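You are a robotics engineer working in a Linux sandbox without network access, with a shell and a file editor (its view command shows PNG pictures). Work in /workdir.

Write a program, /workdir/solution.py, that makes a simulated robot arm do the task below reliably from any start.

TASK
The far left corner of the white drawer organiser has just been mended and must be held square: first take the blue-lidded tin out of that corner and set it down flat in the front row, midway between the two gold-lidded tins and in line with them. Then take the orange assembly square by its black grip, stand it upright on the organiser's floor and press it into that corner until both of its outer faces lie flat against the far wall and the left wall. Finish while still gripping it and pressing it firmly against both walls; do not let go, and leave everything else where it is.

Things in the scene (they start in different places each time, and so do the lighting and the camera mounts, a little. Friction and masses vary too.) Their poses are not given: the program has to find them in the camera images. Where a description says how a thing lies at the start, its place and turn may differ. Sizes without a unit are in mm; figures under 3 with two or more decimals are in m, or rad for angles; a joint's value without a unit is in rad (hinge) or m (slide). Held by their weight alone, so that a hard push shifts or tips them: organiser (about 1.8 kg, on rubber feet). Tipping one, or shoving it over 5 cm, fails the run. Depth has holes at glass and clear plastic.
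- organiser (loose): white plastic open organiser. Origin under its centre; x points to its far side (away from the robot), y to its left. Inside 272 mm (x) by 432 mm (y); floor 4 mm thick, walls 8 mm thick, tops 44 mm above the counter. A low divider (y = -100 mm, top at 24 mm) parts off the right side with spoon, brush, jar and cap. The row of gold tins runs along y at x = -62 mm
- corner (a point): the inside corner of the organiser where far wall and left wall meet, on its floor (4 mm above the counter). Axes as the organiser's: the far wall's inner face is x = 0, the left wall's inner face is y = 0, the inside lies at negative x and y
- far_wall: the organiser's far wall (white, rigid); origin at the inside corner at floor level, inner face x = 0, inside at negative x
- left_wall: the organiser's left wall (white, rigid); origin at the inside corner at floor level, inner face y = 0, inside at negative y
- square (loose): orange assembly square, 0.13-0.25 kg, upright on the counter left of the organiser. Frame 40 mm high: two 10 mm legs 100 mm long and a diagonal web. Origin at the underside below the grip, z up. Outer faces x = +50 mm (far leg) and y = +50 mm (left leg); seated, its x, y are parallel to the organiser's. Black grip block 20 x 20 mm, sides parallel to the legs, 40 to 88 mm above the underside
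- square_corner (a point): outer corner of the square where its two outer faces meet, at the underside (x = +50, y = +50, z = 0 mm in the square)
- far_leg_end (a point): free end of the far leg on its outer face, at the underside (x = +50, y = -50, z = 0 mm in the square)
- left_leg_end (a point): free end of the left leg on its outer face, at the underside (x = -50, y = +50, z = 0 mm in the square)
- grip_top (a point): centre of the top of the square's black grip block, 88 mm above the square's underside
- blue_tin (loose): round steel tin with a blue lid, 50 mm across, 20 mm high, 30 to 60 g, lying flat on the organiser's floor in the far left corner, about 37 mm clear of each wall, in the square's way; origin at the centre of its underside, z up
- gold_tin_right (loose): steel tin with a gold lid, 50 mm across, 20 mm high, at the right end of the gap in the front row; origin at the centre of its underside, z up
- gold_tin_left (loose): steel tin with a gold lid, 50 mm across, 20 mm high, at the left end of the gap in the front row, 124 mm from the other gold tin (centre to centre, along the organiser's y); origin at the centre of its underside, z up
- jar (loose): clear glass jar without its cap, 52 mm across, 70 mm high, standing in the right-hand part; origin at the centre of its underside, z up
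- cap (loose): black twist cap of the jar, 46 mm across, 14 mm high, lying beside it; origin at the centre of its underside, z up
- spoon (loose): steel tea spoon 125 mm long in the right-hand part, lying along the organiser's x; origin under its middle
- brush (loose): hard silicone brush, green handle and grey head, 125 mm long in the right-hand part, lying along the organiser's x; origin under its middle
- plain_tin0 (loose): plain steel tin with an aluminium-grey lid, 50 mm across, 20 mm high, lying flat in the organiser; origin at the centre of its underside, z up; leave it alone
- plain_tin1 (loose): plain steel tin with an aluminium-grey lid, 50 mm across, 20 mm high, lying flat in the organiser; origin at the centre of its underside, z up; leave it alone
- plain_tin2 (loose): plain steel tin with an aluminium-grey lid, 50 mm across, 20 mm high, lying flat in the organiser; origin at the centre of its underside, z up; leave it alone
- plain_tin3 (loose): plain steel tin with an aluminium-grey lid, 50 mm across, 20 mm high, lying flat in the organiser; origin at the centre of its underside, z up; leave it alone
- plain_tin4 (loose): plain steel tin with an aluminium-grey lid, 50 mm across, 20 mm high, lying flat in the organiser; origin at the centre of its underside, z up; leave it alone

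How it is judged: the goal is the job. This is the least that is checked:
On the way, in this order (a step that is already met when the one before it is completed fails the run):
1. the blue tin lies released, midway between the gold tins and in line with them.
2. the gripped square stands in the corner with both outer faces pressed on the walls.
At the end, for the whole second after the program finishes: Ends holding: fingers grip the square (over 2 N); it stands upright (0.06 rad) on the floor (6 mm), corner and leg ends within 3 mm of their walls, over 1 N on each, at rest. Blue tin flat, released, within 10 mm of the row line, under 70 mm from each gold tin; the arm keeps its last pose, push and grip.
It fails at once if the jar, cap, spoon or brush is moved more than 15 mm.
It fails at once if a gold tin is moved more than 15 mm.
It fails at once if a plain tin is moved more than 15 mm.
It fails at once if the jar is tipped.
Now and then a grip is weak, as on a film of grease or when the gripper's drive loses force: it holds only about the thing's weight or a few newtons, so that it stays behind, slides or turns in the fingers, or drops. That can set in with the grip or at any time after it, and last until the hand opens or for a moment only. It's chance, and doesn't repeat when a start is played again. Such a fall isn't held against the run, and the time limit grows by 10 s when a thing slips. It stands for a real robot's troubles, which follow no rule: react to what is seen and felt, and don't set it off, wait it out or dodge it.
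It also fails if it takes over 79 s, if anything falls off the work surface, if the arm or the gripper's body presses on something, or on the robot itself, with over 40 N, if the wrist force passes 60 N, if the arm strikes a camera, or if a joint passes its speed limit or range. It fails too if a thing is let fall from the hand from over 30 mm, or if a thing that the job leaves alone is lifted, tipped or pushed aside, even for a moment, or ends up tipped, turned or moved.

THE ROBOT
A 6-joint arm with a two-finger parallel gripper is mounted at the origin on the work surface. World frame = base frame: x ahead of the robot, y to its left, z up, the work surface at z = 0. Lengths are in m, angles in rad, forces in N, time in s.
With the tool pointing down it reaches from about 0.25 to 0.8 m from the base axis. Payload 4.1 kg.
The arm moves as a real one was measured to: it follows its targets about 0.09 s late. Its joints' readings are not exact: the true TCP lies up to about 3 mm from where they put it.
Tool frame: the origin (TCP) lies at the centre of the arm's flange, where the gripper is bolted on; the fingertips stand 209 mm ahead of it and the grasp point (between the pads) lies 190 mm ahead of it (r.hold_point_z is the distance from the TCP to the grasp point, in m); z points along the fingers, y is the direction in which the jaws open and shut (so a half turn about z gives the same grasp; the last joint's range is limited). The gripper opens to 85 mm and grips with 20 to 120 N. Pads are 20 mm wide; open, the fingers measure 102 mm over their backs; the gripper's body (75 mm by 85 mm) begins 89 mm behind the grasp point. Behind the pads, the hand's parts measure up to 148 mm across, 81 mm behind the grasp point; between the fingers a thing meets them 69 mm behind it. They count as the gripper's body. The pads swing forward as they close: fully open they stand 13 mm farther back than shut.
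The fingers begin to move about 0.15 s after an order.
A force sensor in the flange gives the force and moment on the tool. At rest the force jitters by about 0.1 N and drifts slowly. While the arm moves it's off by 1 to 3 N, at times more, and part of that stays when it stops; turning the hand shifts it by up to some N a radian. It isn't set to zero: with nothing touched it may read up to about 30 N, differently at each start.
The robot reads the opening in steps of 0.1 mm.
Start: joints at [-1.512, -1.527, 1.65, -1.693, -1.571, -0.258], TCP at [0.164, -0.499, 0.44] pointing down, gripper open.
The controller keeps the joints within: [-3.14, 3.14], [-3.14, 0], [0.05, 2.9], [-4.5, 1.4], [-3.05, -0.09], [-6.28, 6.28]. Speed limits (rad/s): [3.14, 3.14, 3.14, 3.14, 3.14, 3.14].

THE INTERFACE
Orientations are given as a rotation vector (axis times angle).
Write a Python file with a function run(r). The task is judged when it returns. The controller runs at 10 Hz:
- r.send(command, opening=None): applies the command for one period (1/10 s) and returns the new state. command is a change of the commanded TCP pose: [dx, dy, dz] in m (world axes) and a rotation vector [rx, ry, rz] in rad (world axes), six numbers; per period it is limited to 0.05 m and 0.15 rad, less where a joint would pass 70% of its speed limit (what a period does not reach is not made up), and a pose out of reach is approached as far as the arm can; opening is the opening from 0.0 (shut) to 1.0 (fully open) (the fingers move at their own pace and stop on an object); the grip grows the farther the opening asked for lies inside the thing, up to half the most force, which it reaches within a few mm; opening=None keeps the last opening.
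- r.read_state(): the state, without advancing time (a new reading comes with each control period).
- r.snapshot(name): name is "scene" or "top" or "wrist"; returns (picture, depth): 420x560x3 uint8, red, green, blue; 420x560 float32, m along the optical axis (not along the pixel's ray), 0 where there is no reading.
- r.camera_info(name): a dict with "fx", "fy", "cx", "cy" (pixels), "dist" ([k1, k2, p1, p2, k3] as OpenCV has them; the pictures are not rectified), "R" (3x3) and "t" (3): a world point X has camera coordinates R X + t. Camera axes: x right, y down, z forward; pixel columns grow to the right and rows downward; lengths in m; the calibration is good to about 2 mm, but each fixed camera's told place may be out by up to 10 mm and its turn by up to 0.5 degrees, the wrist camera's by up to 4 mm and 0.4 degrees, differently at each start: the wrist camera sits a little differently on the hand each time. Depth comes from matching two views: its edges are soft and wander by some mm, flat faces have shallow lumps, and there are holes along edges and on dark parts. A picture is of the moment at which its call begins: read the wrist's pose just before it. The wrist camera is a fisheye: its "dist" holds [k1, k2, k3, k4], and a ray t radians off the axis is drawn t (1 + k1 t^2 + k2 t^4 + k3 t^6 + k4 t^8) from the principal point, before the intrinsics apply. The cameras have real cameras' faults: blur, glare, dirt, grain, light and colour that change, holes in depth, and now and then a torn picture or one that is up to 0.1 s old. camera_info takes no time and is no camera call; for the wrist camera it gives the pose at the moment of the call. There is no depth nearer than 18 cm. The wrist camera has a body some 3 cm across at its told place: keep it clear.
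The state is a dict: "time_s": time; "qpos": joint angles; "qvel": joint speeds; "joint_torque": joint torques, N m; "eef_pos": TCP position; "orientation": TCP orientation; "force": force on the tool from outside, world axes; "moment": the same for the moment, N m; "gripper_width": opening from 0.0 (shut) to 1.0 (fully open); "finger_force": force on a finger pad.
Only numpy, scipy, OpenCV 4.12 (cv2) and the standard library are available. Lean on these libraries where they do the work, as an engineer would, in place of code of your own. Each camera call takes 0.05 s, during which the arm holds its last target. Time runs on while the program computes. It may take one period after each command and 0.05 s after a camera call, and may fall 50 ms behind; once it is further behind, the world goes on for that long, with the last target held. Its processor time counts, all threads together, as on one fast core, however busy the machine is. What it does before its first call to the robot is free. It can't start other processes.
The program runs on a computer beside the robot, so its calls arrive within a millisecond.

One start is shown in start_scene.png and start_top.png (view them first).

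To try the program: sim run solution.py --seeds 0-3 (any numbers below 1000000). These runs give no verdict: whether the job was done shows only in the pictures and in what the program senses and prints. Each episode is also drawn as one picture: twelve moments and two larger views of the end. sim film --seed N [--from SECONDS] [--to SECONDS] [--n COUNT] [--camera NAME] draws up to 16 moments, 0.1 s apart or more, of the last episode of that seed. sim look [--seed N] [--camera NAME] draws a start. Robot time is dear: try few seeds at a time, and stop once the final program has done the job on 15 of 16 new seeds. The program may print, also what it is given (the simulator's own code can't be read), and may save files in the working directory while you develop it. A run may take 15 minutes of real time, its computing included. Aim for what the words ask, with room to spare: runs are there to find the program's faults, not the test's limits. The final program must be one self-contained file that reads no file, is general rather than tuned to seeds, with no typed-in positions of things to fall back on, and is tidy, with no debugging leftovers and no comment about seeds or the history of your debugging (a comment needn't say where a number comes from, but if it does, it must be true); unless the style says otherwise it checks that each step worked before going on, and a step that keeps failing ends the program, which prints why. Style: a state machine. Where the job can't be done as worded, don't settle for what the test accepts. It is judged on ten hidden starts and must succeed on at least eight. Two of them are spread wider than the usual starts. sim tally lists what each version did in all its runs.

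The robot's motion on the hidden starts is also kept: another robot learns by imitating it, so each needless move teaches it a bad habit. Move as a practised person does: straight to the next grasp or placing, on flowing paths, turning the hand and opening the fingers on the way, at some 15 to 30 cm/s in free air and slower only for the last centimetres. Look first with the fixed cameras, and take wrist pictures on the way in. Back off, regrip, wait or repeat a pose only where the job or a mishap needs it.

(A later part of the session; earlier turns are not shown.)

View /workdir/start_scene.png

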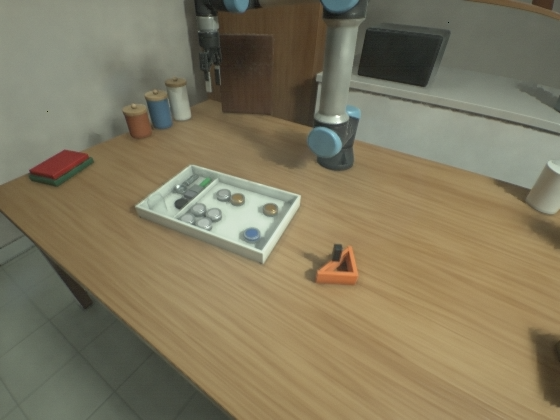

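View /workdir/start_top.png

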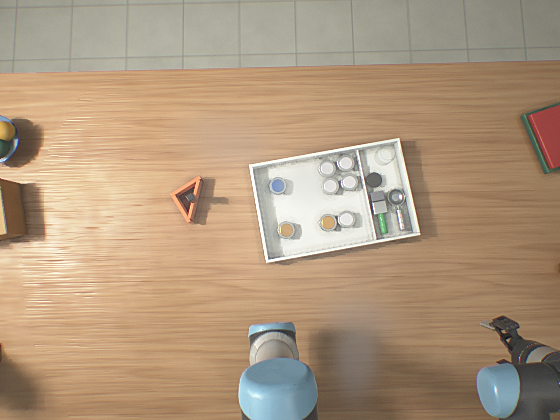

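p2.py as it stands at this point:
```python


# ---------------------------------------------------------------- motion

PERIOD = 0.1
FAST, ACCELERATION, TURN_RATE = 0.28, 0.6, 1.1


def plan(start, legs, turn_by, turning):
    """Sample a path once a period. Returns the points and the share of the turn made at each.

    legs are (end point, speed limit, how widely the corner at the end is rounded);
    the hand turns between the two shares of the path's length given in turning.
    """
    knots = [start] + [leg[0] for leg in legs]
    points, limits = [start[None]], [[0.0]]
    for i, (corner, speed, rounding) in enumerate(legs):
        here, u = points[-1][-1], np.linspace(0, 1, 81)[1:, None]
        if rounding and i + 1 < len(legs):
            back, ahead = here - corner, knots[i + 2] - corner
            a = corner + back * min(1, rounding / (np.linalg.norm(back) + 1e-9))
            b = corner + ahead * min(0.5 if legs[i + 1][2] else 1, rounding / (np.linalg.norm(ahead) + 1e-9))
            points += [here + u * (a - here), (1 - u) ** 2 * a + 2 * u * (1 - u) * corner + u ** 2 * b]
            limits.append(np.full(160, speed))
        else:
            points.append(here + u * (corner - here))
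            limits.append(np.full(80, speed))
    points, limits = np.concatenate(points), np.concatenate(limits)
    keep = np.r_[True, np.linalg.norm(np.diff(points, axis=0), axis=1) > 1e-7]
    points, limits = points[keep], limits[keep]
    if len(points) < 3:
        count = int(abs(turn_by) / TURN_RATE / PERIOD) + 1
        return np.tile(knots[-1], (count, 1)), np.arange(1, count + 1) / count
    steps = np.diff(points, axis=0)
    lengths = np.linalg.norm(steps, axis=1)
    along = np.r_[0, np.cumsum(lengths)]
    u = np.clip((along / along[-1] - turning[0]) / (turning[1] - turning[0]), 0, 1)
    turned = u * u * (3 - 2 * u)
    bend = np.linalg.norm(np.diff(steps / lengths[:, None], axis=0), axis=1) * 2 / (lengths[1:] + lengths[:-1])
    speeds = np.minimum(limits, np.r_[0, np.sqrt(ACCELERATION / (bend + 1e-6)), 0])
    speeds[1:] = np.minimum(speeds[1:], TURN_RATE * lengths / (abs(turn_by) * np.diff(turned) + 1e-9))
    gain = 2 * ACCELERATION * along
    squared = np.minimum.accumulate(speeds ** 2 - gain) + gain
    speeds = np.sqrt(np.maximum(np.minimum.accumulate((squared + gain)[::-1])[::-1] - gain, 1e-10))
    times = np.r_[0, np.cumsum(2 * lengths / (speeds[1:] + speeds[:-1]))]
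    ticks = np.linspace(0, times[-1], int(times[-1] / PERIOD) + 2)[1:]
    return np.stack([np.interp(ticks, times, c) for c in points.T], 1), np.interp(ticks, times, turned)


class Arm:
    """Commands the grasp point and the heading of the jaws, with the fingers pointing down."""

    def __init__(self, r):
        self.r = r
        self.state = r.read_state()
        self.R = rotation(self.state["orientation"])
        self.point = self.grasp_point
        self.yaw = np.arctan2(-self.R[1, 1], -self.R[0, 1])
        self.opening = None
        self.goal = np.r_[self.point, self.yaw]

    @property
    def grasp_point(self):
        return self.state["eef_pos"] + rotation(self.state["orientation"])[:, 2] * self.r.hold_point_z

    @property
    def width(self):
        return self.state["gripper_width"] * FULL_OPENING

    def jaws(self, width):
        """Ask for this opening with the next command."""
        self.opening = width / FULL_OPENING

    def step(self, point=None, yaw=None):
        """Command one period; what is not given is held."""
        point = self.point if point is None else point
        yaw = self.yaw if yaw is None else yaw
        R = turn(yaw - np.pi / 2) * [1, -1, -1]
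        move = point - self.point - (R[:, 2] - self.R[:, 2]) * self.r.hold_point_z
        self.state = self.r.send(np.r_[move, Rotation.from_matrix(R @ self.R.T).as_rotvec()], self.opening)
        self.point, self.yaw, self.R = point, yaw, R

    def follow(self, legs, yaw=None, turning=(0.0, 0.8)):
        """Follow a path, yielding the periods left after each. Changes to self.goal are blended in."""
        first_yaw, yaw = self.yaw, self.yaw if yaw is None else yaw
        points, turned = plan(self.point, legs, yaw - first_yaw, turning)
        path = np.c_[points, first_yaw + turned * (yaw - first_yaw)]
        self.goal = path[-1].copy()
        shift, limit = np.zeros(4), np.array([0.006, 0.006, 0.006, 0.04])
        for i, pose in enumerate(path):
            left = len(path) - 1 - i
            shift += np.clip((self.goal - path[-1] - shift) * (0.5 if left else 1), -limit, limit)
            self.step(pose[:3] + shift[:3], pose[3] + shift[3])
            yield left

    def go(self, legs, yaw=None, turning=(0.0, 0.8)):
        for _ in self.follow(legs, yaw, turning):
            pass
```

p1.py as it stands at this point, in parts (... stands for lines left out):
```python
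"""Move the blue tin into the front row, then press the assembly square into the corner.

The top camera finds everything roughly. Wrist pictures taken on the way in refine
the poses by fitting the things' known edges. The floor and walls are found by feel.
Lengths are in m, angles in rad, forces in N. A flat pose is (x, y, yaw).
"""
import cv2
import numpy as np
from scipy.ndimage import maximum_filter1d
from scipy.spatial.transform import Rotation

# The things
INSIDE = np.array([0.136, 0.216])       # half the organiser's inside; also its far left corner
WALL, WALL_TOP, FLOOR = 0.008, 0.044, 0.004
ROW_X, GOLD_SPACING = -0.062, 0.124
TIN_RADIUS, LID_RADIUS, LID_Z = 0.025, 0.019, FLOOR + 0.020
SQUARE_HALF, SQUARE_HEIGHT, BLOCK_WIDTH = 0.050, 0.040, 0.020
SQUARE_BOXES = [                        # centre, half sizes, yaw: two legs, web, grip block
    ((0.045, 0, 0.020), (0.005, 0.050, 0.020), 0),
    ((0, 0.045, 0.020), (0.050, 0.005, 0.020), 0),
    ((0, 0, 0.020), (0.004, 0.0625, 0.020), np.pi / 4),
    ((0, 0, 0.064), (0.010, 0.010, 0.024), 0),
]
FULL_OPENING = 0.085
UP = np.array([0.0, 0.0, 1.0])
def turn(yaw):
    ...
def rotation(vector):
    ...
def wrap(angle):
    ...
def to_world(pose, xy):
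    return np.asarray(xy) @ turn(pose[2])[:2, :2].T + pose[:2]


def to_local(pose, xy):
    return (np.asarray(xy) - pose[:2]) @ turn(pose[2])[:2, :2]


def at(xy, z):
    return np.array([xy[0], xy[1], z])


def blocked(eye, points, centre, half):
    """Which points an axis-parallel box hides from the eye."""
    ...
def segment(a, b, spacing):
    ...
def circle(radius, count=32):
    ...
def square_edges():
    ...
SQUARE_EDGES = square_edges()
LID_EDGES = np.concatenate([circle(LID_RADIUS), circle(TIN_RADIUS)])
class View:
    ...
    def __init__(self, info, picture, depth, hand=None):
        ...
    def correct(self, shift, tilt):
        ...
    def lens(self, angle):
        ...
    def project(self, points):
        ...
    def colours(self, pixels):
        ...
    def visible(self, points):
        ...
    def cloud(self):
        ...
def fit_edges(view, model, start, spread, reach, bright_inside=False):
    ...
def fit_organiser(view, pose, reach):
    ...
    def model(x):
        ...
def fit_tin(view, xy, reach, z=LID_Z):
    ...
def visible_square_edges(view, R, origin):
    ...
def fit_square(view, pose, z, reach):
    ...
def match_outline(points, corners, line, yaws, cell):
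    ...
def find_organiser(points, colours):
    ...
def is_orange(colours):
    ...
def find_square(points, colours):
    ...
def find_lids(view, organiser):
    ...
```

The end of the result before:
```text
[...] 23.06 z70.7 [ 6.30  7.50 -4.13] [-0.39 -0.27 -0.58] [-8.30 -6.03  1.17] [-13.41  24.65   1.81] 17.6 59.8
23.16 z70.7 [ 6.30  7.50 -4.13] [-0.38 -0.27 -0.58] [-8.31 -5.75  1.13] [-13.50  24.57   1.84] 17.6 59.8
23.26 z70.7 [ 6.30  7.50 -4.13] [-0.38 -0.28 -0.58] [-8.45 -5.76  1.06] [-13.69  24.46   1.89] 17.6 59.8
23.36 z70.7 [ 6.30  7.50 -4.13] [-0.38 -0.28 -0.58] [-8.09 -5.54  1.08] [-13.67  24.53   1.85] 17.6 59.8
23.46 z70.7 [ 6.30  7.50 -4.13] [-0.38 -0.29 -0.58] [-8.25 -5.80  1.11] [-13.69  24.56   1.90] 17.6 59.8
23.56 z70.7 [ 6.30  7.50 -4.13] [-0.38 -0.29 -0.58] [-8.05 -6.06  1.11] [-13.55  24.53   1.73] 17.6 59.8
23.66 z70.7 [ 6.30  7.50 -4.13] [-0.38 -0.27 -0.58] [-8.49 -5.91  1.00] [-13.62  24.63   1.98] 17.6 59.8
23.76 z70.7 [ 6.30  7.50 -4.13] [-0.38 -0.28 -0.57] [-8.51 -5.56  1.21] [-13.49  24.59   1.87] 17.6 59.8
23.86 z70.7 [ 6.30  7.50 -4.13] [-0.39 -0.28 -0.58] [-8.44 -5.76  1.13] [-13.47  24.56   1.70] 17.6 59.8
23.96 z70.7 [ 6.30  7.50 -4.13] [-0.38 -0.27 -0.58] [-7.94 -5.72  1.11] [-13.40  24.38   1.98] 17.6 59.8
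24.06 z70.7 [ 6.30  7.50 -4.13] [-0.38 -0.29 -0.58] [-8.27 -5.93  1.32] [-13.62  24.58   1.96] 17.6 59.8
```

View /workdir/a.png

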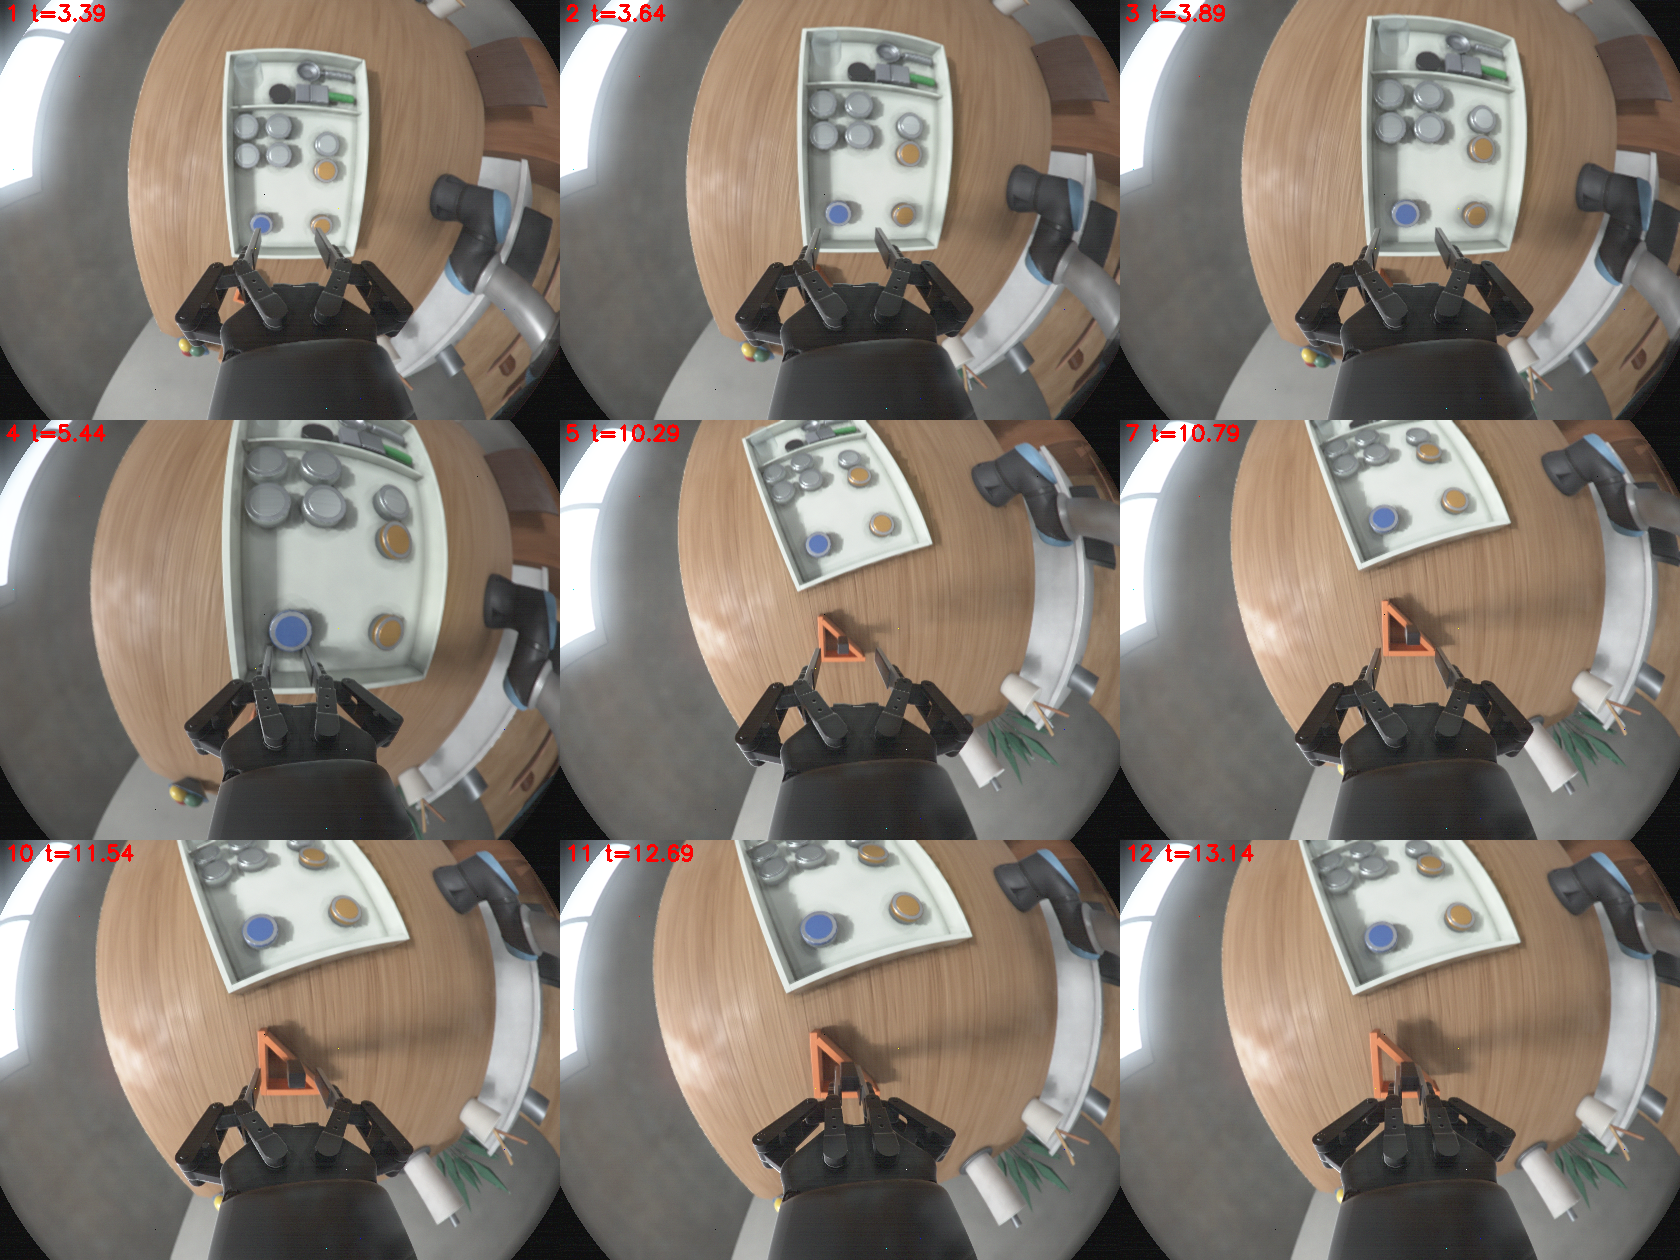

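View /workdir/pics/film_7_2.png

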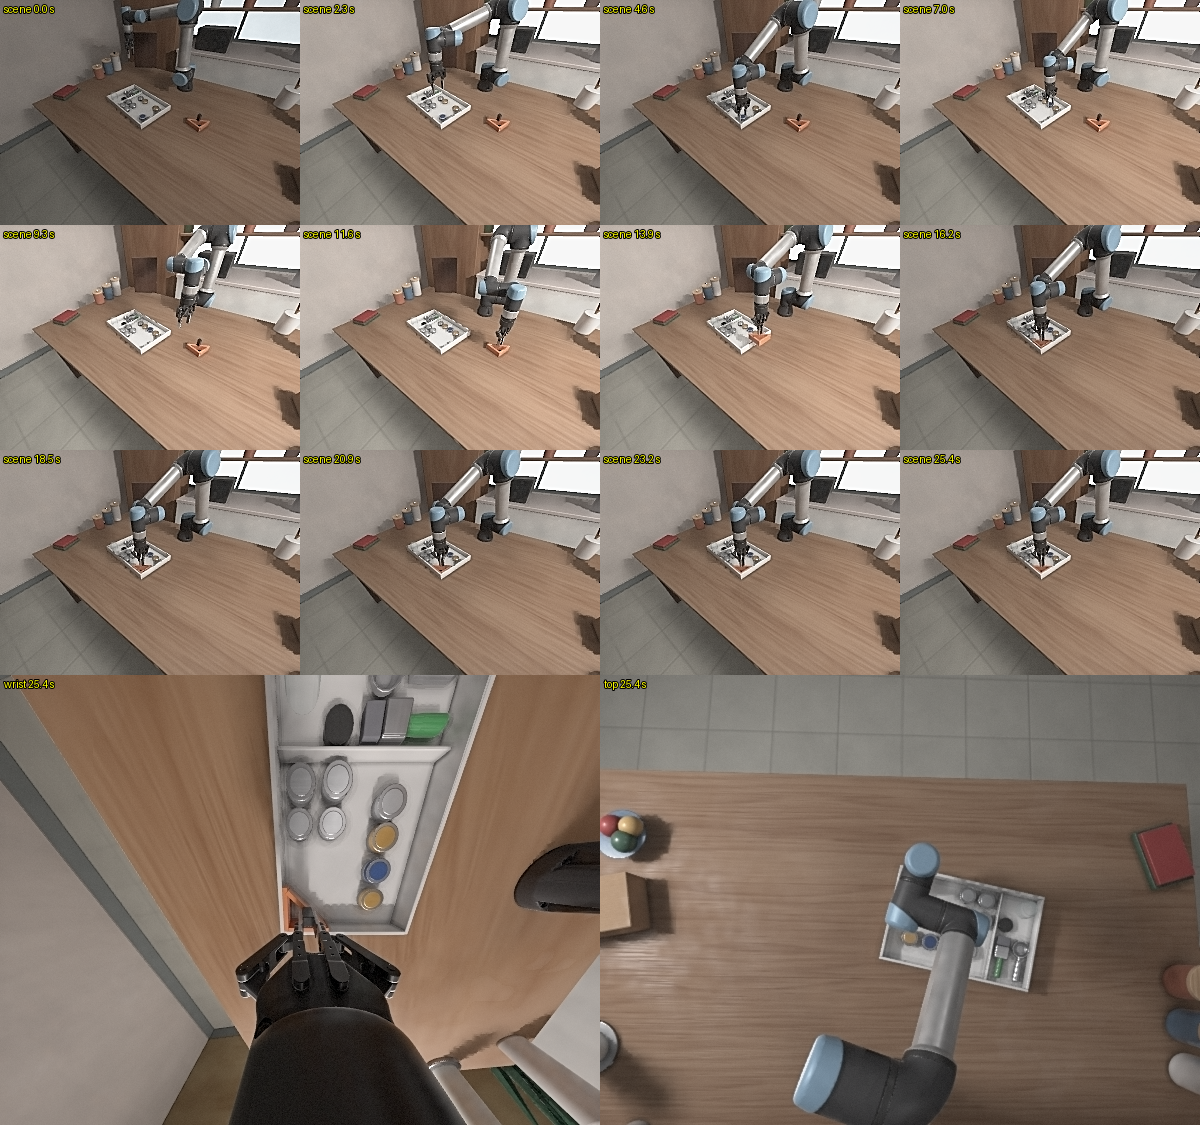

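```bash
cd /workdir; python3 - <<'E'
s=open('p2.py').read()
s=s.replace("limits.append(np.full(160, speed))","limits += [np.full(80, speed), np.linspace(speed, legs[i + 1][1], 80)]")
s=s.replace('''        self.goal = np.r_[self.point, self.yaw]
''','''        self.goal = np.r_[self.point, self.yaw]
        self.wrenches = deque([np.r_[self.state["force"], self.state["moment"]]], maxlen=3)
''')
s=s.replace('''    def jaws(self''','''    @property
    def squeeze(self):
        return self.state["finger_force"]

    @property
    def wrench(self):
        return self.wrenches[-1]

    def steady_wrench(self):
        return np.mean(self.wrenches, 0)

    def jaws(self''')
s=s.replace('''        self.point, self.yaw, self.R = point, yaw, R
''','''        self.point, self.yaw, self.R = point, yaw, R
        self.wrenches.append(np.r_[self.state["force"], self.state["moment"]])
''')
s+='''
    def grip(self, width):
        """Close towards this opening until the fingers have stopped."""
        self.jaws(width)
        for i in range(15):
            before = self.width
            self.step()
            if i >= 2 and abs(self.width - before) < 0.001:
                break

    def release(self, width):
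        self.jaws(width)
        for _ in range(15):
            self.step()
            if self.width > width - 0.008 and self.squeeze < 1:
                break

    def feel_down(self, lowest, pace=0.0005):
        """Creep down until the load is borne. Returns the sensor's reading in the air, or None."""
        zero = self.steady_wrench()
        while self.point[2] > lowest:
            self.step(self.point - pace * UP)
            rise = self.wrench[2] - zero[2]
            if rise > TOUCH:
                return zero
            if rise < 0.8:
                zero += 0.3 * (self.wrench - zero)
        return None
'''
s=s.replace("FAST, ACCELERATION, TURN_RATE = 0.28, 0.6, 1.1\n","FAST, ACCELERATION, TURN_RATE = 0.28, 0.6, 1.1\nTOUCH, BUMP = 2.5, 10.0                 # forces that mean a felt-for and an unexpected contact\n")
open('p2.py','w').write(s)
s=open('p1.py').read()
s=s.replace("import cv2\n","from collections import Counter, deque\n\nimport cv2\n")
open('p1.py','w').write(s)
E
cat > p3.py <<'E'


# ---------------------------------------------------------------- the job

TIN_OPEN, TIN_SHUT = 0.070, 0.046       # jaw openings
SQUARE_OPEN, SQUARE_SHUT = 0.050, 0.010
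TIN_GRIP_Z, TIN_CARRY_Z = 0.025, 0.051  # heights of the grasp point
SQUARE_GRIP_Z, SQUARE_CARRY_Z = 0.065, 0.135
LOOK_Z = 0.16
PUSH = np.array([5.5, 5.5, -2.0])       # on far wall, left wall and floor; too little to shift the organiser
GIVE = np.array([5e-5, 4e-5, 1.5e-5])   # m moved in a period per N of push missing
TWIST_GIVE = 0.006                      # rad turned in a period per N m about the vertical
GOOD_RIM, GOOD_LID, GOOD_SQUARE = 0.85, 0.55, 0.65
MAX_TRIES = 5


class Job:
    """A state machine: each state is a method that returns the next one, or None when done."""

    def __init__(self, r):
        self.r = r
        self.arm = Arm(r)
        self.trouble = "nothing"
        self.organiser = None           # world pose
        self.blue = self.gold = None    # in the organiser's frame
        self.clutter = None             # points of the walls and the other things, likewise
        self.square = None              # world pose, and the height it stands at
        self.square_z = 0.0
        self.held = None                # pose of the gripped thing relative to the hand
        self.held_quality = 0.0
        self.zero = None                # force sensor's reading with the square in the air
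        self.mount = np.zeros((2, 3))   # wrist camera's shift and tilt error, in the hand's frame
        self.mount_sightings = []

    def run(self):
        state, tries = self.survey, Counter()
        while state is not None:
            tries[state] += 1
            if tries[state] > MAX_TRIES:
                print(f"Giving up: {state.__name__} was tried {MAX_TRIES} times; last, {self.trouble}.")
                return
            state = state()
        print("Done: the tin is in the row and the square is held in the corner.")

    def mishap(self, what, next_state):
        self.trouble = what
        print(f"{self.arm.state['time_s']:.1f} s: {what}")
        return next_state

    # ---- sensing

    def look(self):
        state = self.r.read_state()
        R = rotation(state["orientation"])
        hand = (R, state["eef_pos"], state["gripper_width"] * FULL_OPENING)
        view = View(self.r.camera_info("wrist"), *self.r.snapshot("wrist"), hand)
        view.correct(*self.mount @ R.T)
        return view

    def sight_organiser(self, view, reach):
        """The organiser's pose in a wrist view, or None. The view is levelled on it."""
        pose, shift, tilt, quality = fit_organiser(view, self.organiser, reach)
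        if quality < GOOD_RIM:
            return None
        view.correct(shift, tilt)
        self.mount_sightings.append(self.mount + np.array([shift, tilt]) @ view.hand[0])
        return pose

    def hand_pose(self):
        return np.r_[self.arm.grasp_point[:2], self.arm.heading]

    def sight_held_tin(self, view, guess, reach):
        """Where the tin seems to be in the hand, and the quality of the fit."""
        hand, z = self.hand_pose(), LID_Z + self.arm.grasp_point[2] - TIN_GRIP_Z
        xy, quality = fit_tin(view, to_world(hand, guess), reach, z)
        return to_local(hand, xy), quality

    def sight_held_square(self, guess):
        """Where the square seems to be in the hand, and the quality of the fit."""
        hand, z = self.hand_pose(), self.arm.grasp_point[2] - SQUARE_GRIP_Z
        pose, quality = fit_square(self.look(), compose(hand, guess), z, 0.005)
        return relative(hand, pose), quality

    def square_unmoved(self):
        """Whether the square looks as it did when gripped; a doubtful picture is taken again."""
        for _ in range(2):
            pose, quality = self.sight_held_square(self.held)
            DBG('inhand',pose-self.held,quality,self.held_quality)
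            if quality > 0.8 * self.held_quality and np.linalg.norm(pose[:2] - self.held[:2]) < 0.0015:
                return True
        return False

    def bumped(self, zero):
        return np.linalg.norm(self.arm.wrench[:3] - zero[:3]) > BUMP

    # ---- the tin

    def survey(self):
        view = View(self.r.camera_info("top"), *self.r.snapshot("top"))
        points, colours = view.cloud()
        organiser, square = find_organiser(points, colours), find_square(points, colours)
        if organiser is None or square is None:
            return self.mishap("the top camera did not find both the organiser and the square", self.survey)
        organiser, shift, tilt, rim_quality = fit_organiser(view, organiser, 0.008)
        view.correct(shift, tilt)
        square, square_quality = fit_square(view, square, 0.0, 0.012)
        blue, gold = find_lids(view, organiser)
        DBG('top',organiser,rim_quality,square,square_quality,blue,gold)
        if rim_quality < 0.7 or square_quality < GOOD_SQUARE or blue is None or gold is None:
            return self.mishap("the top picture did not show the organiser, square and tins clearly", self.survey)
        self.organiser, self.square = organiser, square
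        lids = [to_local(organiser, fit_tin(view, to_world(organiser, xy), 0.003)[0]) for xy in (blue, *gold)]
        self.blue, self.gold = lids[0], np.array(lids[1:])
        standing = to_local(organiser, points[points[:, 2] > 0.017, :2])
        self.clutter = standing[(abs(standing) < INSIDE + WALL).all(1)
                                & (np.linalg.norm(standing - self.blue, axis=1) > TIN_RADIUS + 0.012)]
        return self.reach_tin

    def tin_heading(self):
        """The jaws' heading nearest the organiser's x that leaves the open fingers room."""
        def room(angle):
            outside = abs(to_local(np.r_[self.blue, angle], self.clutter)) - [TIN_OPEN / 2 + 0.009, 0.011]
            return min(0.006, np.sort(outside.max(1))[3])
        return self.organiser[2] + max(sorted(np.linspace(-np.pi / 2, np.pi / 2, 13), key=abs), key=room)

    def reach_tin(self):
        arm, heading = self.arm, self.tin_heading()
        tin, square = to_world(self.organiser, self.blue), relative(self.organiser, self.square)
        legs = [(at(tin, min(LOOK_Z, arm.point[2])), FAST, 0.10),
                (at(tin, 0.045), 0.13, 0), (at(tin, TIN_GRIP_Z), 0.06, 0)]
        organisers, tins, zero = [], [], arm.steady_wrench()
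        arm.jaws(TIN_OPEN)
        for left in arm.follow(legs, heading, (0.0, 0.75)):
            if arm.point[2] > 0.075:
                zero = arm.steady_wrench()
            elif not tins:
                return self.mishap("the wrist camera did not see the blue tin", self.find_tin)
            elif self.bumped(zero):
                return self.mishap("the fingers met something on the way to the tin", self.find_tin)
            near = np.linalg.norm(arm.point[:2] - arm.goal[:2]) < 0.04
            if near and arm.point[2] > 0.055 and (left % 2 or not tins):
                view = self.look()
                pose = self.sight_organiser(view, 0.025)
                if pose is None:
                    DBG('norim');continue
                xy, quality = fit_tin(view, to_world(pose, self.blue), 0.004)
                DBG('tin',arm.point,pose,xy,quality)
                organisers.append(pose)
                if quality > GOOD_LID:
                    tins.append(xy)
                    arm.goal[:2] = np.median(tins[-3:], 0)
                self.organiser = np.median(organisers[-3:], 0)
                self.square = compose(self.organiser, square)
        return self.grip_tin

    def grip_tin(self):
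        arm = self.arm
        arm.grip(TIN_SHUT)
        if arm.squeeze < 1 or arm.width > 2 * TIN_RADIUS + 0.003:
            return self.mishap("the fingers did not close on the tin", self.find_tin)
        self.mount = np.median(self.mount_sightings, 0)
        for _ in range(3):
            view = self.look()
            held, self.held_quality = self.sight_held_tin(view, np.zeros(2), 0.007)
            DBG('held',held,self.held_quality,self.mount.ravel(),arm.width,arm.squeeze)
            if self.held_quality > 0.8 * GOOD_LID:
                break
        else:
            return self.mishap("the tin was not seen between the fingers", self.find_tin)

        # The jaws centre the tin, so any offset seen along them is the camera's own.
        error = -held[0] * turn(arm.yaw)[:, 0]
        self.mount[0] += error @ arm.R
        self.mount_sightings = [self.mount.copy()]
        self.organiser[:2] += error[:2]
        self.square[:2] += error[:2]
        self.held = np.array([0, held[1]])
        view.correct(error, np.zeros(3))
        pose = self.sight_organiser(view, 0.004)
        DBG('org',self.organiser,pose)
        if pose is not None:
            self.organiser = pose
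            for i, known in enumerate(self.gold):
                xy, quality = fit_tin(view, to_world(pose, known), 0.003)
                DBG('gold',known,to_local(pose,xy),quality)
                if quality > GOOD_LID:
                    self.gold[i] = (known + to_local(pose, xy)) / 2
        return self.carry_tin

    def carry_tin(self):
        arm, gap = self.arm, self.gold.mean(0)
        goal = to_world(self.organiser, gap - self.held)
        legs = [(at(arm.point, TIN_CARRY_Z), 0.15, 0.02)]
        if to_local(self.organiser, arm.point[:2])[0] > gap[0] + 0.09:
            # Enter the gap squarely, so that the tin never hangs over a gold one.
            legs.append((at(to_world(self.organiser, gap + [0.065, 0]), TIN_CARRY_Z), 0.2, 0.05))
        legs += [(at(goal, TIN_CARRY_Z), 0.2, 0.015), (at(goal, TIN_GRIP_Z + 0.008), 0.06, 0),
                 (at(goal, TIN_GRIP_Z + 0.003), 0.025, 0)]
        checked, pace = False, 0.0005
        for _ in arm.follow(legs, self.organiser[2], (0.15, 0.7)):
            if arm.squeeze < 0.1 and arm.width < TIN_SHUT + 0.001:
                return self.mishap("the tin slipped from the fingers", self.find_tin)
            if not checked and np.linalg.norm(arm.point[:2] - goal) < 0.008:
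                checked = True
                held, quality = self.sight_held_tin(self.look(), self.held, 0.005)
                DBG('tin inhand',held-self.held,quality)
                if quality < 0.7 * self.held_quality or abs(held[1] - self.held[1]) > 0.0012:
                    self.mishap("the tin may have moved in the fingers; lowering it by feel", None)
                    arm.step(at(goal, arm.point[2]))
                    pace = 0.001
                    break
        if arm.feel_down(TIN_GRIP_Z - 0.003, pace) is None:
            self.mishap("the floor was not felt under the tin", None)
        DBG('floor',arm.point[2])
        return self.release_tin

    def release_tin(self):
        self.arm.release(TIN_OPEN)
        view = self.look()
        xy, quality = fit_tin(view, self.arm.grasp_point[:2], 0.010)
        self.blue = to_local(self.organiser, xy)
        DBG('placed',self.blue-self.gold.mean(0),quality)
        if quality > GOOD_LID and self.tin_in_place():
            return self.reach_square
        return self.mishap("the tin was not seen in its place", self.find_tin)

    def tin_in_place(self):
        return np.linalg.norm(self.blue - self.gold.mean(0)) < 0.004

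    def step_back(self, opening, z):
        """Let go and rise to where the wrist camera sees what lay under the hand."""
        arm = self.arm
        arm.release(opening)
        back = arm.point + 0.03 * turn(arm.yaw)[:, 1]
        arm.go([(at(arm.point, z), 0.2, 0.03), (at(back, z), 0.2, 0)])
        arm.step()

    def find_tin(self):
        self.step_back(TIN_OPEN, 0.12)
        for _ in range(3):
            view = self.look()
            pose = self.sight_organiser(view, 0.025)
            blue = None if pose is None else find_lids(view, pose)[0]
            if blue is not None:
                xy, quality = fit_tin(view, to_world(pose, blue), 0.005)
                DBG('found',to_local(pose,xy),quality)
                if quality > GOOD_LID:
                    self.organiser, self.blue = pose, to_local(pose, xy)
                    return self.reach_square if self.tin_in_place() else self.reach_tin
        return self.mishap("the blue tin was not found lying flat in the organiser", self.find_tin)

    # ---- the square

    def reach_square(self):
        arm, z = self.arm, self.square_z + SQUARE_GRIP_Z
        heading = self.organiser[2] + wrap(self.square[2] - self.organiser[2])
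        legs = [(at(self.square, z + 0.10), FAST, 0.06), (at(self.square, z + 0.02), 0.13, 0),
                (at(self.square, z), 0.06, 0)]
        if arm.point[2] < 0.10:
            legs.insert(0, (at(arm.point, 0.14), FAST, 0.07))
        sightings, zero = [], arm.steady_wrench()
        arm.jaws(TIN_OPEN)
        for left in arm.follow(legs, heading, (0.1, 0.7)):
            near = np.linalg.norm(arm.point[:2] - arm.goal[:2]) < 0.03
            if not near or arm.point[2] > z + 0.055:
                zero = arm.steady_wrench()
            elif not sightings:
                return self.mishap("the wrist camera did not see the square", self.find_square)
            elif self.bumped(zero):
                return self.mishap("the fingers met something on the way to the square", self.find_square)
            if near and arm.point[2] > z + 0.03 and (left % 2 or not sightings):
                pose, quality = fit_square(self.look(), self.square, self.square_z, 0.012)
                DBG('sq',arm.point,pose,quality)
                if quality > GOOD_SQUARE:
                    sightings.append(pose)
                    found = np.median(sightings[-3:], 0)
                    arm.goal[[0, 1, 3]] = *found[:2], heading + wrap(found[2] - heading)
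            elif near and sightings and arm.point[2] < z + 0.03:
                arm.jaws(SQUARE_OPEN)
        return self.grip_square

    def grip_square(self):
        arm = self.arm
        arm.grip(SQUARE_SHUT)
        if abs(arm.width - BLOCK_WIDTH) > 0.005:
            return self.mishap("the fingers did not close on the square's grip", self.find_square)
        if arm.squeeze < 20:
            return self.mishap("the grip on the square is weak", self.regrip_square)
        for _ in range(3):
            self.held, self.held_quality = self.sight_held_square(np.zeros(3))
            DBG('sq held',self.held,self.held_quality,arm.width,arm.squeeze)
            if self.held_quality > GOOD_SQUARE:
                return self.carry_square
        return self.mishap("the square was not seen between the fingers", self.find_square)

    def seat(self, clearance):
        """Where the hand is when the square stands this far from both walls."""
        return to_world(self.organiser, INSIDE - SQUARE_HALF - clearance - self.held[:2])

    def carry_square(self):
        arm, floor = self.arm, FLOOR + SQUARE_GRIP_Z
        landing = (at(self.seat(0.003), floor + 0.003), 0.025, 0)
        if self.square_z and np.linalg.norm(arm.point[:2] - self.seat(0.003)) < 0.04:
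            legs = [(at(arm.point, floor + 0.008), 0.06, 0.004), (at(self.seat(0.003), floor + 0.008), 0.06, 0.004), landing]
            checks = []
        else:
            legs = [(at(arm.point, SQUARE_CARRY_Z), 0.2, 0.03), (at(self.seat(0.008), SQUARE_CARRY_Z), FAST, 0.022),
                    (at(self.seat(0.004), floor + 0.010), 0.10, 0), landing]
            checks = [lambda: arm.point[2] > floor + 0.015,
                      lambda: np.linalg.norm(arm.point[:2] - self.seat(0.008)) < 0.008,
                      lambda: arm.point[2] < floor + 0.025]
        zero = None
        for _ in arm.follow(legs, self.organiser[2], (0.12, 0.7)):
            if arm.width < BLOCK_WIDTH - 0.007:
                return self.mishap("the square slipped from the fingers", self.find_square)
            if arm.squeeze < 20:
                return self.mishap("the grip on the square gave way", self.set_square_down)
            if zero is not None and self.bumped(zero):
                return self.mishap("the square met something on the way", self.set_square_down)
            if arm.grasp_point[2] > floor + 0.002:
                zero = arm.wrench if zero is None else 0.7 * zero + 0.3 * arm.wrench
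            if checks and checks[0]():
                checks.pop(0)
                if not self.square_unmoved():
                    return self.mishap("the square moved in the fingers", self.set_square_down)
        return self.stand_square

    def stand_square(self):
        self.zero = self.arm.feel_down(FLOOR + SQUARE_GRIP_Z - 0.004)
        self.square_z = FLOOR
        DBG('floor',self.arm.point[2])
        if self.zero is None:
            return self.mishap("the floor was not felt under the square", self.regrip_square)
        return self.press_square

    def press_square(self):
        """Yield to the walls in place and in heading until both take their share of the push."""
        arm, axes, settled = self.arm, turn(self.organiser[2]), 0
        for _ in range(80):
            push, twist = (self.zero - arm.wrench)[:3] @ axes, (arm.wrench - self.zero)[5]
            beyond = (arm.point[:2] - self.seat(0)) @ axes[:2, :2]
            DBG('  press',push.round(1),round(twist,2),beyond*1e3,round(arm.point[2]*1e3,2),round(arm.yaw-self.organiser[2],4),round(arm.squeeze))
            if arm.squeeze < 20 or beyond.max() > 0.006:
                return self.mishap("the grip gave way while pressing", self.regrip_square)
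            steady = (self.zero - arm.steady_wrench())[:3] @ axes
            settled = settled + 1 if abs(steady - PUSH).max() < 1.0 and abs(twist) < 0.12 else 0
            if settled >= 3:
                if beyond.min() < -0.004:
                    return self.mishap("the square stopped short of the corner", self.regrip_square)
                if not self.square_unmoved():
                    return self.mishap("the square moved in the fingers while pressing", self.regrip_square)
                return None
            move = (PUSH - push) * GIVE
            move[:2][push[:2] < 1.5] = 0.0004
            arm.step(arm.point + axes @ move, arm.yaw + TWIST_GIVE * twist)
        return self.mishap("the push on the walls did not settle", self.regrip_square)

    def set_square_down(self):
        """Lower a badly held square by feel, clear of the left wall on whichever side it is."""
        arm = self.arm
        x, y = to_local(self.organiser, arm.point[:2])
        inside = y < INSIDE[1]
        if arm.point[2] > FLOOR + SQUARE_GRIP_Z + 0.02:
            spot = self.seat(0.018) if inside else to_world(self.organiser, [x, max(y, INSIDE[1] + 0.09)])
            arm.go([(at(spot, arm.point[2]), 0.15, 0)])
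        self.square_z = FLOOR if inside else 0.0
        lowest = self.square_z + SQUARE_GRIP_Z
        if arm.point[2] > lowest + 0.045:
            arm.go([(at(arm.point, lowest + 0.04), 0.1, 0)])
        arm.feel_down(lowest, 0.0015)
        return self.regrip_square

    def regrip_square(self):
        """Let the square stand, and take it afresh from where the hand is."""
        arm = self.arm
        arm.release(TIN_OPEN)
        arm.step()
        pose, quality = fit_square(self.look(), self.hand_pose(), self.square_z, 0.015)
        DBG('regrip',relative(self.hand_pose(),pose),quality)
        if quality < GOOD_SQUARE:
            return self.find_square
        self.square = pose
        arm.go([(at(pose, arm.point[2]), 0.06, 0.01), (at(pose, self.square_z + SQUARE_GRIP_Z), 0.06, 0)],
               arm.yaw + wrap(pose[2] - arm.yaw))
        return self.grip_square

    def find_square(self):
        self.step_back(TIN_OPEN, LOOK_Z + 0.02)
        for _ in range(3):
            view = self.look()
            pose = find_square(*view.cloud())
            if pose is not None:
                z = FLOOR if (abs(to_local(self.organiser, pose[:2])) < INSIDE).all() else 0.0
                pose, quality = fit_square(view, pose, z, 0.012)
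                DBG('found',pose,quality)
                if quality > GOOD_SQUARE:
                    self.square, self.square_z = pose, z
                    return self.reach_square
        return self.mishap("the square was not found standing upright", self.find_square)


def run(r):
    cv2.setNumThreads(1)
    Job(r).run()
E
python3 - <<'E'
s=open('/workdir/p1.py').read()
s=s.replace('''def at(xy, z):''','''def compose(frame, pose):
    return np.r_[to_world(frame, pose[:2]), frame[2] + pose[2]]


def relative(frame, pose):
    return np.r_[to_local(frame, pose[:2]), wrap(pose[2] - frame[2])]


def at(xy, z):''')
open('/workdir/p1.py','w').write(s)
s=open('/workdir/p2.py').read()
s=s.replace("self.yaw = np.arctan2(-self.R[1, 1], -self.R[0, 1])","self.yaw = self.heading")
s=s.replace('''    @property
    def width''','''    @property
    def heading(self):
        R = rotation(self.state["orientation"])
        return np.arctan2(-R[1, 1], -R[0, 1])

    @property
    def width''')
open('/workdir/p2.py','w').write(s)
E
cat >> rec.py <<'E'
np.set_printoptions(precision=4,suppress=True,linewidth=200)
def DBG(*a): print(*[round(float(x),4) if isinstance(x,(float,np.floating)) else (x.ravel() if isinstance(x,np.ndarray) else x) for x in a])
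E
cat p1.py p2.py p3.py rec.py > dev.py; sim run dev.py --seeds 1,3,4
```

```text
seed 1: ran (20.02 s, 0.23 s of it while the program computed)
  peaks (forces smoothed over 0.04 s; joint_speed as a share of its limit): {'wrist_N': 14.66, 'joint_speed': 0.38}
  printed:
    top [0.4857 0.0511 0.2252] 1.0 [ 0.5051  0.4146 -0.1451] 0.9041 [0.074 0.15 ] [-0.062  0.03  -0.062  0.154]
    tin [0.5101 0.1868 0.1441] [0.4954 0.0399 0.2174] [0.5355 0.2016] 0.9818
    norim
    tin [0.5342 0.2012 0.0822] [0.4954 0.0383 0.2149] [0.5353 0.2017] 0.9531
    tin [0.5353 0.2019 0.0553] [0.4954 0.0376 0.2146] [0.5351 0.2018] 0.9057
    held [0.0039 0.0003] 0.5625 [ 0.     -0.     -0.0015 -0.0004  0.0007 -0.    ] 0.0468 39.2142
    org [0.4916 0.0374 0.2149] [0.4917 0.0361 0.2144]
    gold [-0.0623  0.0296] [-0.0636  0.0317] 0.8594
    gold [-0.0622  0.1539] [-0.0638  0.1566] 0.6562
    tin inhand [ 0.0001 -0.    ] 0.5391
    floor 0.025
    placed [0.0001 0.0002] 0.6797
    sq [0.509  0.3846 0.1506] [ 0.5146  0.4003 -0.1548] 0.8675
    sq [0.514  0.3988 0.1235] [ 0.5143  0.4001 -0.1485] 0.8169
    sq [0.5145 0.4002 0.0961] [ 0.5139  0.4002 -0.1472] 0.8095
    sq held [ 0.0007  0.0004 -0.0017] 0.8585 0.0177 61.2579
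    inhand [-0.0001 -0.0002  0.0031] 0.9048 0.8585
    inhand [-0.0003 -0.0001 -0.0009] 0.9333 0.8585
    inhand [-0.0003 -0.0002  0.0028] 0.9333 0.8585
    floor 0.069
      press [ 3.3 -0.3 -8.5] 0.02 [-3. -3.] 69.0 0.0 62
      press [  3.6   0.9 -10.3] 0.01 [-2.8899 -2.6   ] 69.1 0.0001 62
      press [ 1.3  1.8 -7.2] 0.0 [-2.7961 -2.2   ] 69.22 0.0002 62
      press [ 1.4  1.6 -6.4] -0.0 [-2.3961 -2.0522] 69.3 0.0002 62
      press [ 1.8  1.2 -6.3] -0.0 [-1.9961 -1.8978] 69.37 0.0002 61
      press [ 1.4  1.4 -5.6] 0.01 [-1.8125 -1.4978] 69.43 0.0001 61
      press [ 0.9  1.2 -4.6] 0.0 [-1.4125 -1.0978] 69.48 0.0002 61
      press [ 1.3  1.5 -4.3] -0.01 [-1.0125 -0.6978] 69.52 0.0002 61
      press [ 1.5  0.9 -3.4] -0.01 [-0.6125 -0.2978] 69.56 0.0001 61
      press [ 0.8  1.6 -3.2] -0.01 [-0.4125  0.1022] 69.58 0.0001 61
      press [ 2.1  1.9 -4. ] -0.03 [-0.0125  0.2573] 69.6 0.0 61
      press [ 4.1  2.1 -5. ] -0.14 [0.1563 0.4014] 69.63 -0.0002 61
      press [ 5.6  3.3 -5.6] -0.11 [0.228  0.5356] 69.67 -0.001 61
      press [ 5.4  3.8 -4.7] -0.07 [0.2251 0.6229] 69.73 -0.0017 61
      press [ 5.4  3.6 -4.3] -0.04 [0.2285 0.6927] 69.77 -0.0021 61
      press [ 5.2  3.3 -3.9] -0.03 [0.2323 0.7677] 69.8 -0.0023 61
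      press [ 5.2  3.2 -3.6] -0.01 [0.2468 0.8574] 69.83 -0.0025 61
      press [ 5.3  3.4 -3.6] -0.01 [0.2636 0.9507] 69.85 -0.0026 61
      press [ 5.1  3.1 -3.4] -0.01 [0.2723 1.0346] 69.88 -0.0026 61
      press [ 5.2  3.2 -3.7] 0.0 [0.2901 1.1295] 69.9 -0.0027 61
      press [ 5.3  3.1 -3.1] -0.01 [0.3041 1.22  ] 69.93 -0.0027 61
      press [ 4.9  3.  -2.9] 0.0 [0.3118 1.3163] 69.94 -0.0027 61
      press [ 5.6  3.  -2.8] 0.0 [0.3437 1.4147] 69.96 -0.0027 61
      press [ 5.3  3.3 -2.9] -0.01 [0.3412 1.5152] 69.97 -0.0027 61
      press [ 5.5  3.1 -2.8] 0.0 [0.3489 1.6048] 69.98 -0.0028 61
      press [ 5.3  3.  -2.6] -0.01 [0.3467 1.7016] 69.99 -0.0028 61
      press [ 5.3  3.2 -2.5] -0.02 [0.3583 1.8021] 70.0 -0.0028 61
      press [ 5.3  2.7 -2.5] -0.02 [0.3697 1.8948] 70.01 -0.0029 61
      press [ 5.6  2.6 -3.3] 0.01 [0.3802 2.0065] 70.02 -0.0031 61
      press [ 5.3  2.8 -2.4] -0.01 [0.3735 2.1239] 70.04 -0.003 61
      press [ 5.1  2.4 -2.6] -0.01 [0.3812 2.2335] 70.04 -0.003 61
      press [ 5.4  2.7 -2.4] 0.01 [0.3988 2.3585] 70.05 -0.0031 61
      press [ 5.6  2.8 -2.6] -0.01 [0.4045 2.472 ] 70.06 -0.003 61
      press [ 5.1  2.5 -2.5] 0.01 [0.3978 2.5813] 70.07 -0.0031 61
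      press [ 5.3  2.7 -2.4] -0.01 [0.416  2.7028] 70.07 -0.003 61
      press [ 5.3  2.6 -2.7] -0.02 [0.4279 2.8133] 70.08 -0.0031 61
      press [ 5.2  2.3 -2.9] 0.01 [0.4355 2.9308] 70.09 -0.0032 61
      press [ 5.6  3.7 -2.5] 0.02 [0.4506 3.057 ] 70.1 -0.0031 61
      press [ 5.4  4.4 -2.5] 0.03 [0.4473 3.1273] 70.11 -0.003 61
      press [ 5.6  4.7 -2.8] -0.01 [0.4501 3.1705] 70.12 -0.0029 61
      press [ 5.7  4.9 -2.6] 0.0 [0.4426 3.2006] 70.13 -0.0029 61
      press [ 5.3  4.8 -2.1] -0.0 [0.4328 3.2229] 70.14 -0.0029 61
      press [ 5.6  5.2 -1.8] 0.01 [0.4433 3.2516] 70.14 -0.0029 61
    inhand [-0.0002 -0.0003  0.003 ] 0.819 0.8585
    Done: the tin is in the row and the square is held in the corner.
    /workdir/d/r8828054034.pkl
seed 3: ran (18.77 s, 0.78 s of it while the program computed)
  peaks (forces smoothed over 0.04 s; joint_speed as a share of its limit): {'wrist_N': 11.39, 'joint_speed': 0.34}
  printed:
    top [ 0.5468 -0.0396  0.0414] 1.0 [ 0.5162  0.2763 -0.2542] 0.9164 [0.076 0.152] [-0.062  0.02  -0.062  0.144]
    tin [0.5992 0.0904 0.1429] [ 0.5467 -0.0328  0.0312] [0.618  0.1194] 0.9375
    tin [0.6125 0.111  0.1117] [ 0.5463 -0.0332  0.0299] [0.6169 0.1194] 0.9531
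    tin [0.6168 0.118  0.0814] [ 0.5462 -0.0331  0.029 ] [0.6167 0.1197] 0.9688
    held [0.0012 0.0007] 0.6094 [ 0.     -0.     -0.0006 -0.0014 -0.0003  0.    ] 0.0468 39.185
    org [ 0.5452 -0.0331  0.0299] [ 0.5446 -0.0346  0.029 ]
    gold [-0.0624  0.019 ] [-0.0627  0.0206] 0.9062
    gold [-0.0624  0.1434] [-0.0631  0.145 ] 0.7969
    tin inhand [-0.0001 -0.    ] 0.5625
    floor 0.025
    placed [-0.0002  0.0001] 0.6562
    sq [0.5135 0.2545 0.1565] [ 0.5178  0.2815 -0.2711] 0.9237
    sq [0.5155 0.2668 0.1492] [ 0.5176  0.2816 -0.2694] 0.8457
    sq [0.5175 0.2803 0.1222] [ 0.5169  0.2818 -0.2667] 0.7834
    sq [0.5177 0.2816 0.0953] [ 0.517   0.2817 -0.2669] 0.7968
    sq held [ 0.0001 -0.     -0.0041] 0.8704 0.0177 61.0149
    inhand [-0.0002 -0.0003  0.0058] 0.8981 0.8704
    inhand [ 0.     -0.0005  0.009 ] 0.9259 0.8704
    inhand [-0.     -0.0007  0.0101] 0.8519 0.8704
    floor 0.069
      press [ 2.6  0.1 -7.1] 0.01 [-3. -3.] 69.0 0.0 61
      press [ 3.2  0.9 -8.5] 0.01 [-2.8551 -2.6   ] 69.08 0.0001 61
      press [ 1.4  1.4 -6.8] -0.01 [-2.7407 -2.2   ] 69.17 0.0002 61
      press [ 1.6  1.6 -5.9] -0.0 [-2.3407 -1.8   ] 69.25 0.0001 61
      press [ 1.9  1.4 -5.2] -0.02 [-2.1436 -1.6442] 69.3 0.0001 61
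      press [ 1.3  1.9 -4.8] -0.03 [-1.9615 -1.2442] 69.35 -0.0001 61
      press [ 1.6  1.3 -5. ] 0.0 [-1.5615 -1.102 ] 69.39 -0.0002 61
      press [ 1.4  1.2 -4.6] -0.01 [-1.3652 -0.702 ] 69.44 -0.0002 61
      press [ 0.8  1.1 -4. ] 0.01 [-0.9652 -0.302 ] 69.48 -0.0003 61
      press [ 0.7  1.3 -3.5] -0.02 [-0.5652  0.098 ] 69.51 -0.0003 61
      press [ 0.5  1.1 -3.7] 0.01 [-0.1652  0.498 ] 69.53 -0.0004 61
      press [ 4.8  3.7 -6. ] -0.0 [0.2348 0.898 ] 69.56 -0.0003 61
      press [ 6.9  5.2 -7.6] -0.0 [0.2718 0.9695] 69.61 -0.0003 61
      press [ 6.5  4.4 -6.5] 0.01 [0.203  0.9811] 69.7 -0.0004 61
      press [ 5.7  3.9 -4.9] 0.01 [0.1551 1.0258] 69.76 -0.0003 61
      press [ 4.4  3.4 -4.1] -0.01 [0.143  1.0886] 69.81 -0.0002 61
      press [ 4.8  3.2 -3.9] -0.02 [0.1993 1.1725] 69.84 -0.0003 61
      press [ 5.4  3.2 -4.1] -0.01 [0.2356 1.2661] 69.87 -0.0004 61
      press [ 5.3  3.5 -3.7] 0.01 [0.2423 1.3585] 69.9 -0.0005 61
      press [ 5.   3.2 -3.6] -0.0 [0.2499 1.4376] 69.93 -0.0004 61
      press [ 5.1  3.3 -3.6] -0.02 [0.2753 1.5292] 69.95 -0.0004 61
      press [ 5.3  3.2 -3.5] 0.02 [0.2956 1.6178] 69.97 -0.0005 61
      press [ 5.4  3.6 -3.2] 0.02 [0.3051 1.7095] 70.0 -0.0004 61
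      press [ 5.6  3.7 -3. ] 0.01 [0.309 1.785] 70.01 -0.0003 61
      press [ 5.2  4.5 -2.8] -0.01 [0.3028 1.8551] 70.03 -0.0003 61
      press [ 5.6  5.2 -3. ] 0.02 [0.3159 1.8957] 70.04 -0.0003 61
      press [ 5.7  4.8 -2.9] 0.02 [0.3111 1.9085] 70.06 -0.0002 61
      press [ 5.1  5.2 -2.6] 0.01 [0.3035 1.9353] 70.07 -0.0001 61
      press [ 5.6  5.1 -2.8] 0.01 [0.3211 1.9472] 70.08 -0.0001 61
    inhand [-0.     -0.0005  0.0042] 0.8611 0.8704
    Done: the tin is in the row and the square is held in the corner.
    /workdir/d/r8827598750.pkl
seed 4: ran (18.65 s, 0.35 s of it while the program computed)
  peaks (forces smoothed over 0.04 s; joint_speed as a share of its limit): {'wrist_N': 11.19, 'joint_speed': 0.31}
  printed:
    top [ 0.548  -0.1388 -0.2176] 1.0 [ 0.3979  0.333  -0.0445] 0.8935 [0.076 0.154] [-0.064  0.03  -0.064  0.154]
    tin [ 0.6334 -0.0277  0.1458] [ 0.5529 -0.1398 -0.217 ] [ 0.6611 -0.0065] 0.7969
    tin [ 0.653  -0.0131  0.1143] [ 0.5524 -0.1405 -0.2175] [ 0.6604 -0.0069] 0.9531
    norim
    norim
    held [0.0012 0.0006] 0.5859 [-0.     -0.     -0.0049 -0.0013 -0.0002  0.    ] 0.0468 39.1871
    org [ 0.5515 -0.1399 -0.2172] [ 0.5507 -0.1407 -0.2182]
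    gold [-0.063   0.0289] [-0.0627  0.0302] 0.9688
    gold [-0.0633  0.1535] [-0.063   0.1544] 0.7266
    tin inhand [-0.      0.0001] 0.5156
    floor 0.025
    placed [-0.0001  0.0002] 0.5625
    sq [0.4058 0.316  0.1504] [ 0.4008  0.3285 -0.0489] 0.9138
    sq [0.4014 0.3278 0.123 ] [ 0.4003  0.3285 -0.0482] 0.8333
    sq [0.4007 0.3287 0.0958] [ 0.4003  0.3287 -0.0501] 0.8276
    sq held [ 0.0001 -0.0001 -0.0026] 0.8679 0.0177 60.6562
    inhand [-0.0001 -0.0001  0.0046] 0.8774 0.8679
    inhand [-0.0001 -0.0002  0.0005] 0.8868 0.8679
    inhand [-0.0003 -0.0001 -0.0006] 0.8679 0.8679
    floor 0.0695
      press [ 0.1  0.3 -2.9] 0.0 [-3. -3.] 69.5 0.0 60
      press [ 1.1  0.2 -3.7] 0.01 [-2.6 -2.6] 69.51 0.0 61
      press [ 0.9  1.  -3.8] 0.01 [-2.2 -2.2] 69.54 0.0001 60
      press [ 1.   0.5 -3.5] -0.01 [-1.8 -1.8] 69.57 0.0001 60
      press [ 0.9  0.6 -3.6] 0.01 [-1.4 -1.4] 69.59 0.0001 60
      press [ 1.   0.5 -3.1] 0.01 [-1. -1.] 69.61 0.0002 60
      press [ 1.   0.3 -3.1] 0.0 [-0.6 -0.6] 69.63 0.0002 60
      press [ 0.8  0.7 -3.1] 0.01 [-0.2 -0.2] 69.64 0.0002 60
      press [ 3.   1.4 -3.7] -0.1 [0.2 0.2] 69.66 0.0003 60
      press [ 6.1  3.6 -5.5] -0.14 [0.3245 0.6   ] 69.69 -0.0003 61
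      press [ 6.9  3.8 -5.2] -0.09 [0.2931 0.6741] 69.74 -0.0012 61
      press [ 5.7  3.4 -4.3] -0.04 [0.2232 0.7409] 69.79 -0.0017 61
      press [ 4.8  2.7 -4. ] -0.02 [0.2111 0.8251] 69.82 -0.002 60
      press [ 4.7  2.5 -3.6] -0.02 [0.2454 0.937 ] 69.85 -0.0021 60
      press [ 5.2  3.6 -3.5] -0.03 [0.2856 1.0551] 69.87 -0.0022 60
      press [ 5.4  4.3 -3.6] -0.0 [0.3012 1.1298] 69.9 -0.0024 60
      press [ 5.6  4.8 -3.3] -0.0 [0.3049 1.1768] 69.92 -0.0024 60
      press [ 5.5  5.2 -3.1] -0.0 [0.3019 1.2061] 69.94 -0.0024 60
      press [ 5.6  4.8 -3. ] 0.01 [0.3023 1.2179] 69.96 -0.0024 60
      press [ 5.5  5.2 -2.6] 0.01 [0.2949 1.2474] 69.97 -0.0024 60
      press [ 5.6  5.1 -2.6] 0.02 [0.2973 1.2601] 69.98 -0.0023 60
      press [ 5.1  5.1 -2.6] -0.0 [0.2933 1.2742] 69.99 -0.0022 60
    inhand [-0.0002 -0.0003 -0.0008] 0.8774 0.8679
    Done: the tin is in the row and the square is held in the corner.
    /workdir/d/r8833670414.pkl
seed 1 drawn, picture: /workdir/pics/film_10_1.png
seed 3 drawn, picture: /workdir/pics/film_10_3.png
seed 4 drawn, picture: /workdir/pics/film_10_4.png
3 run
```

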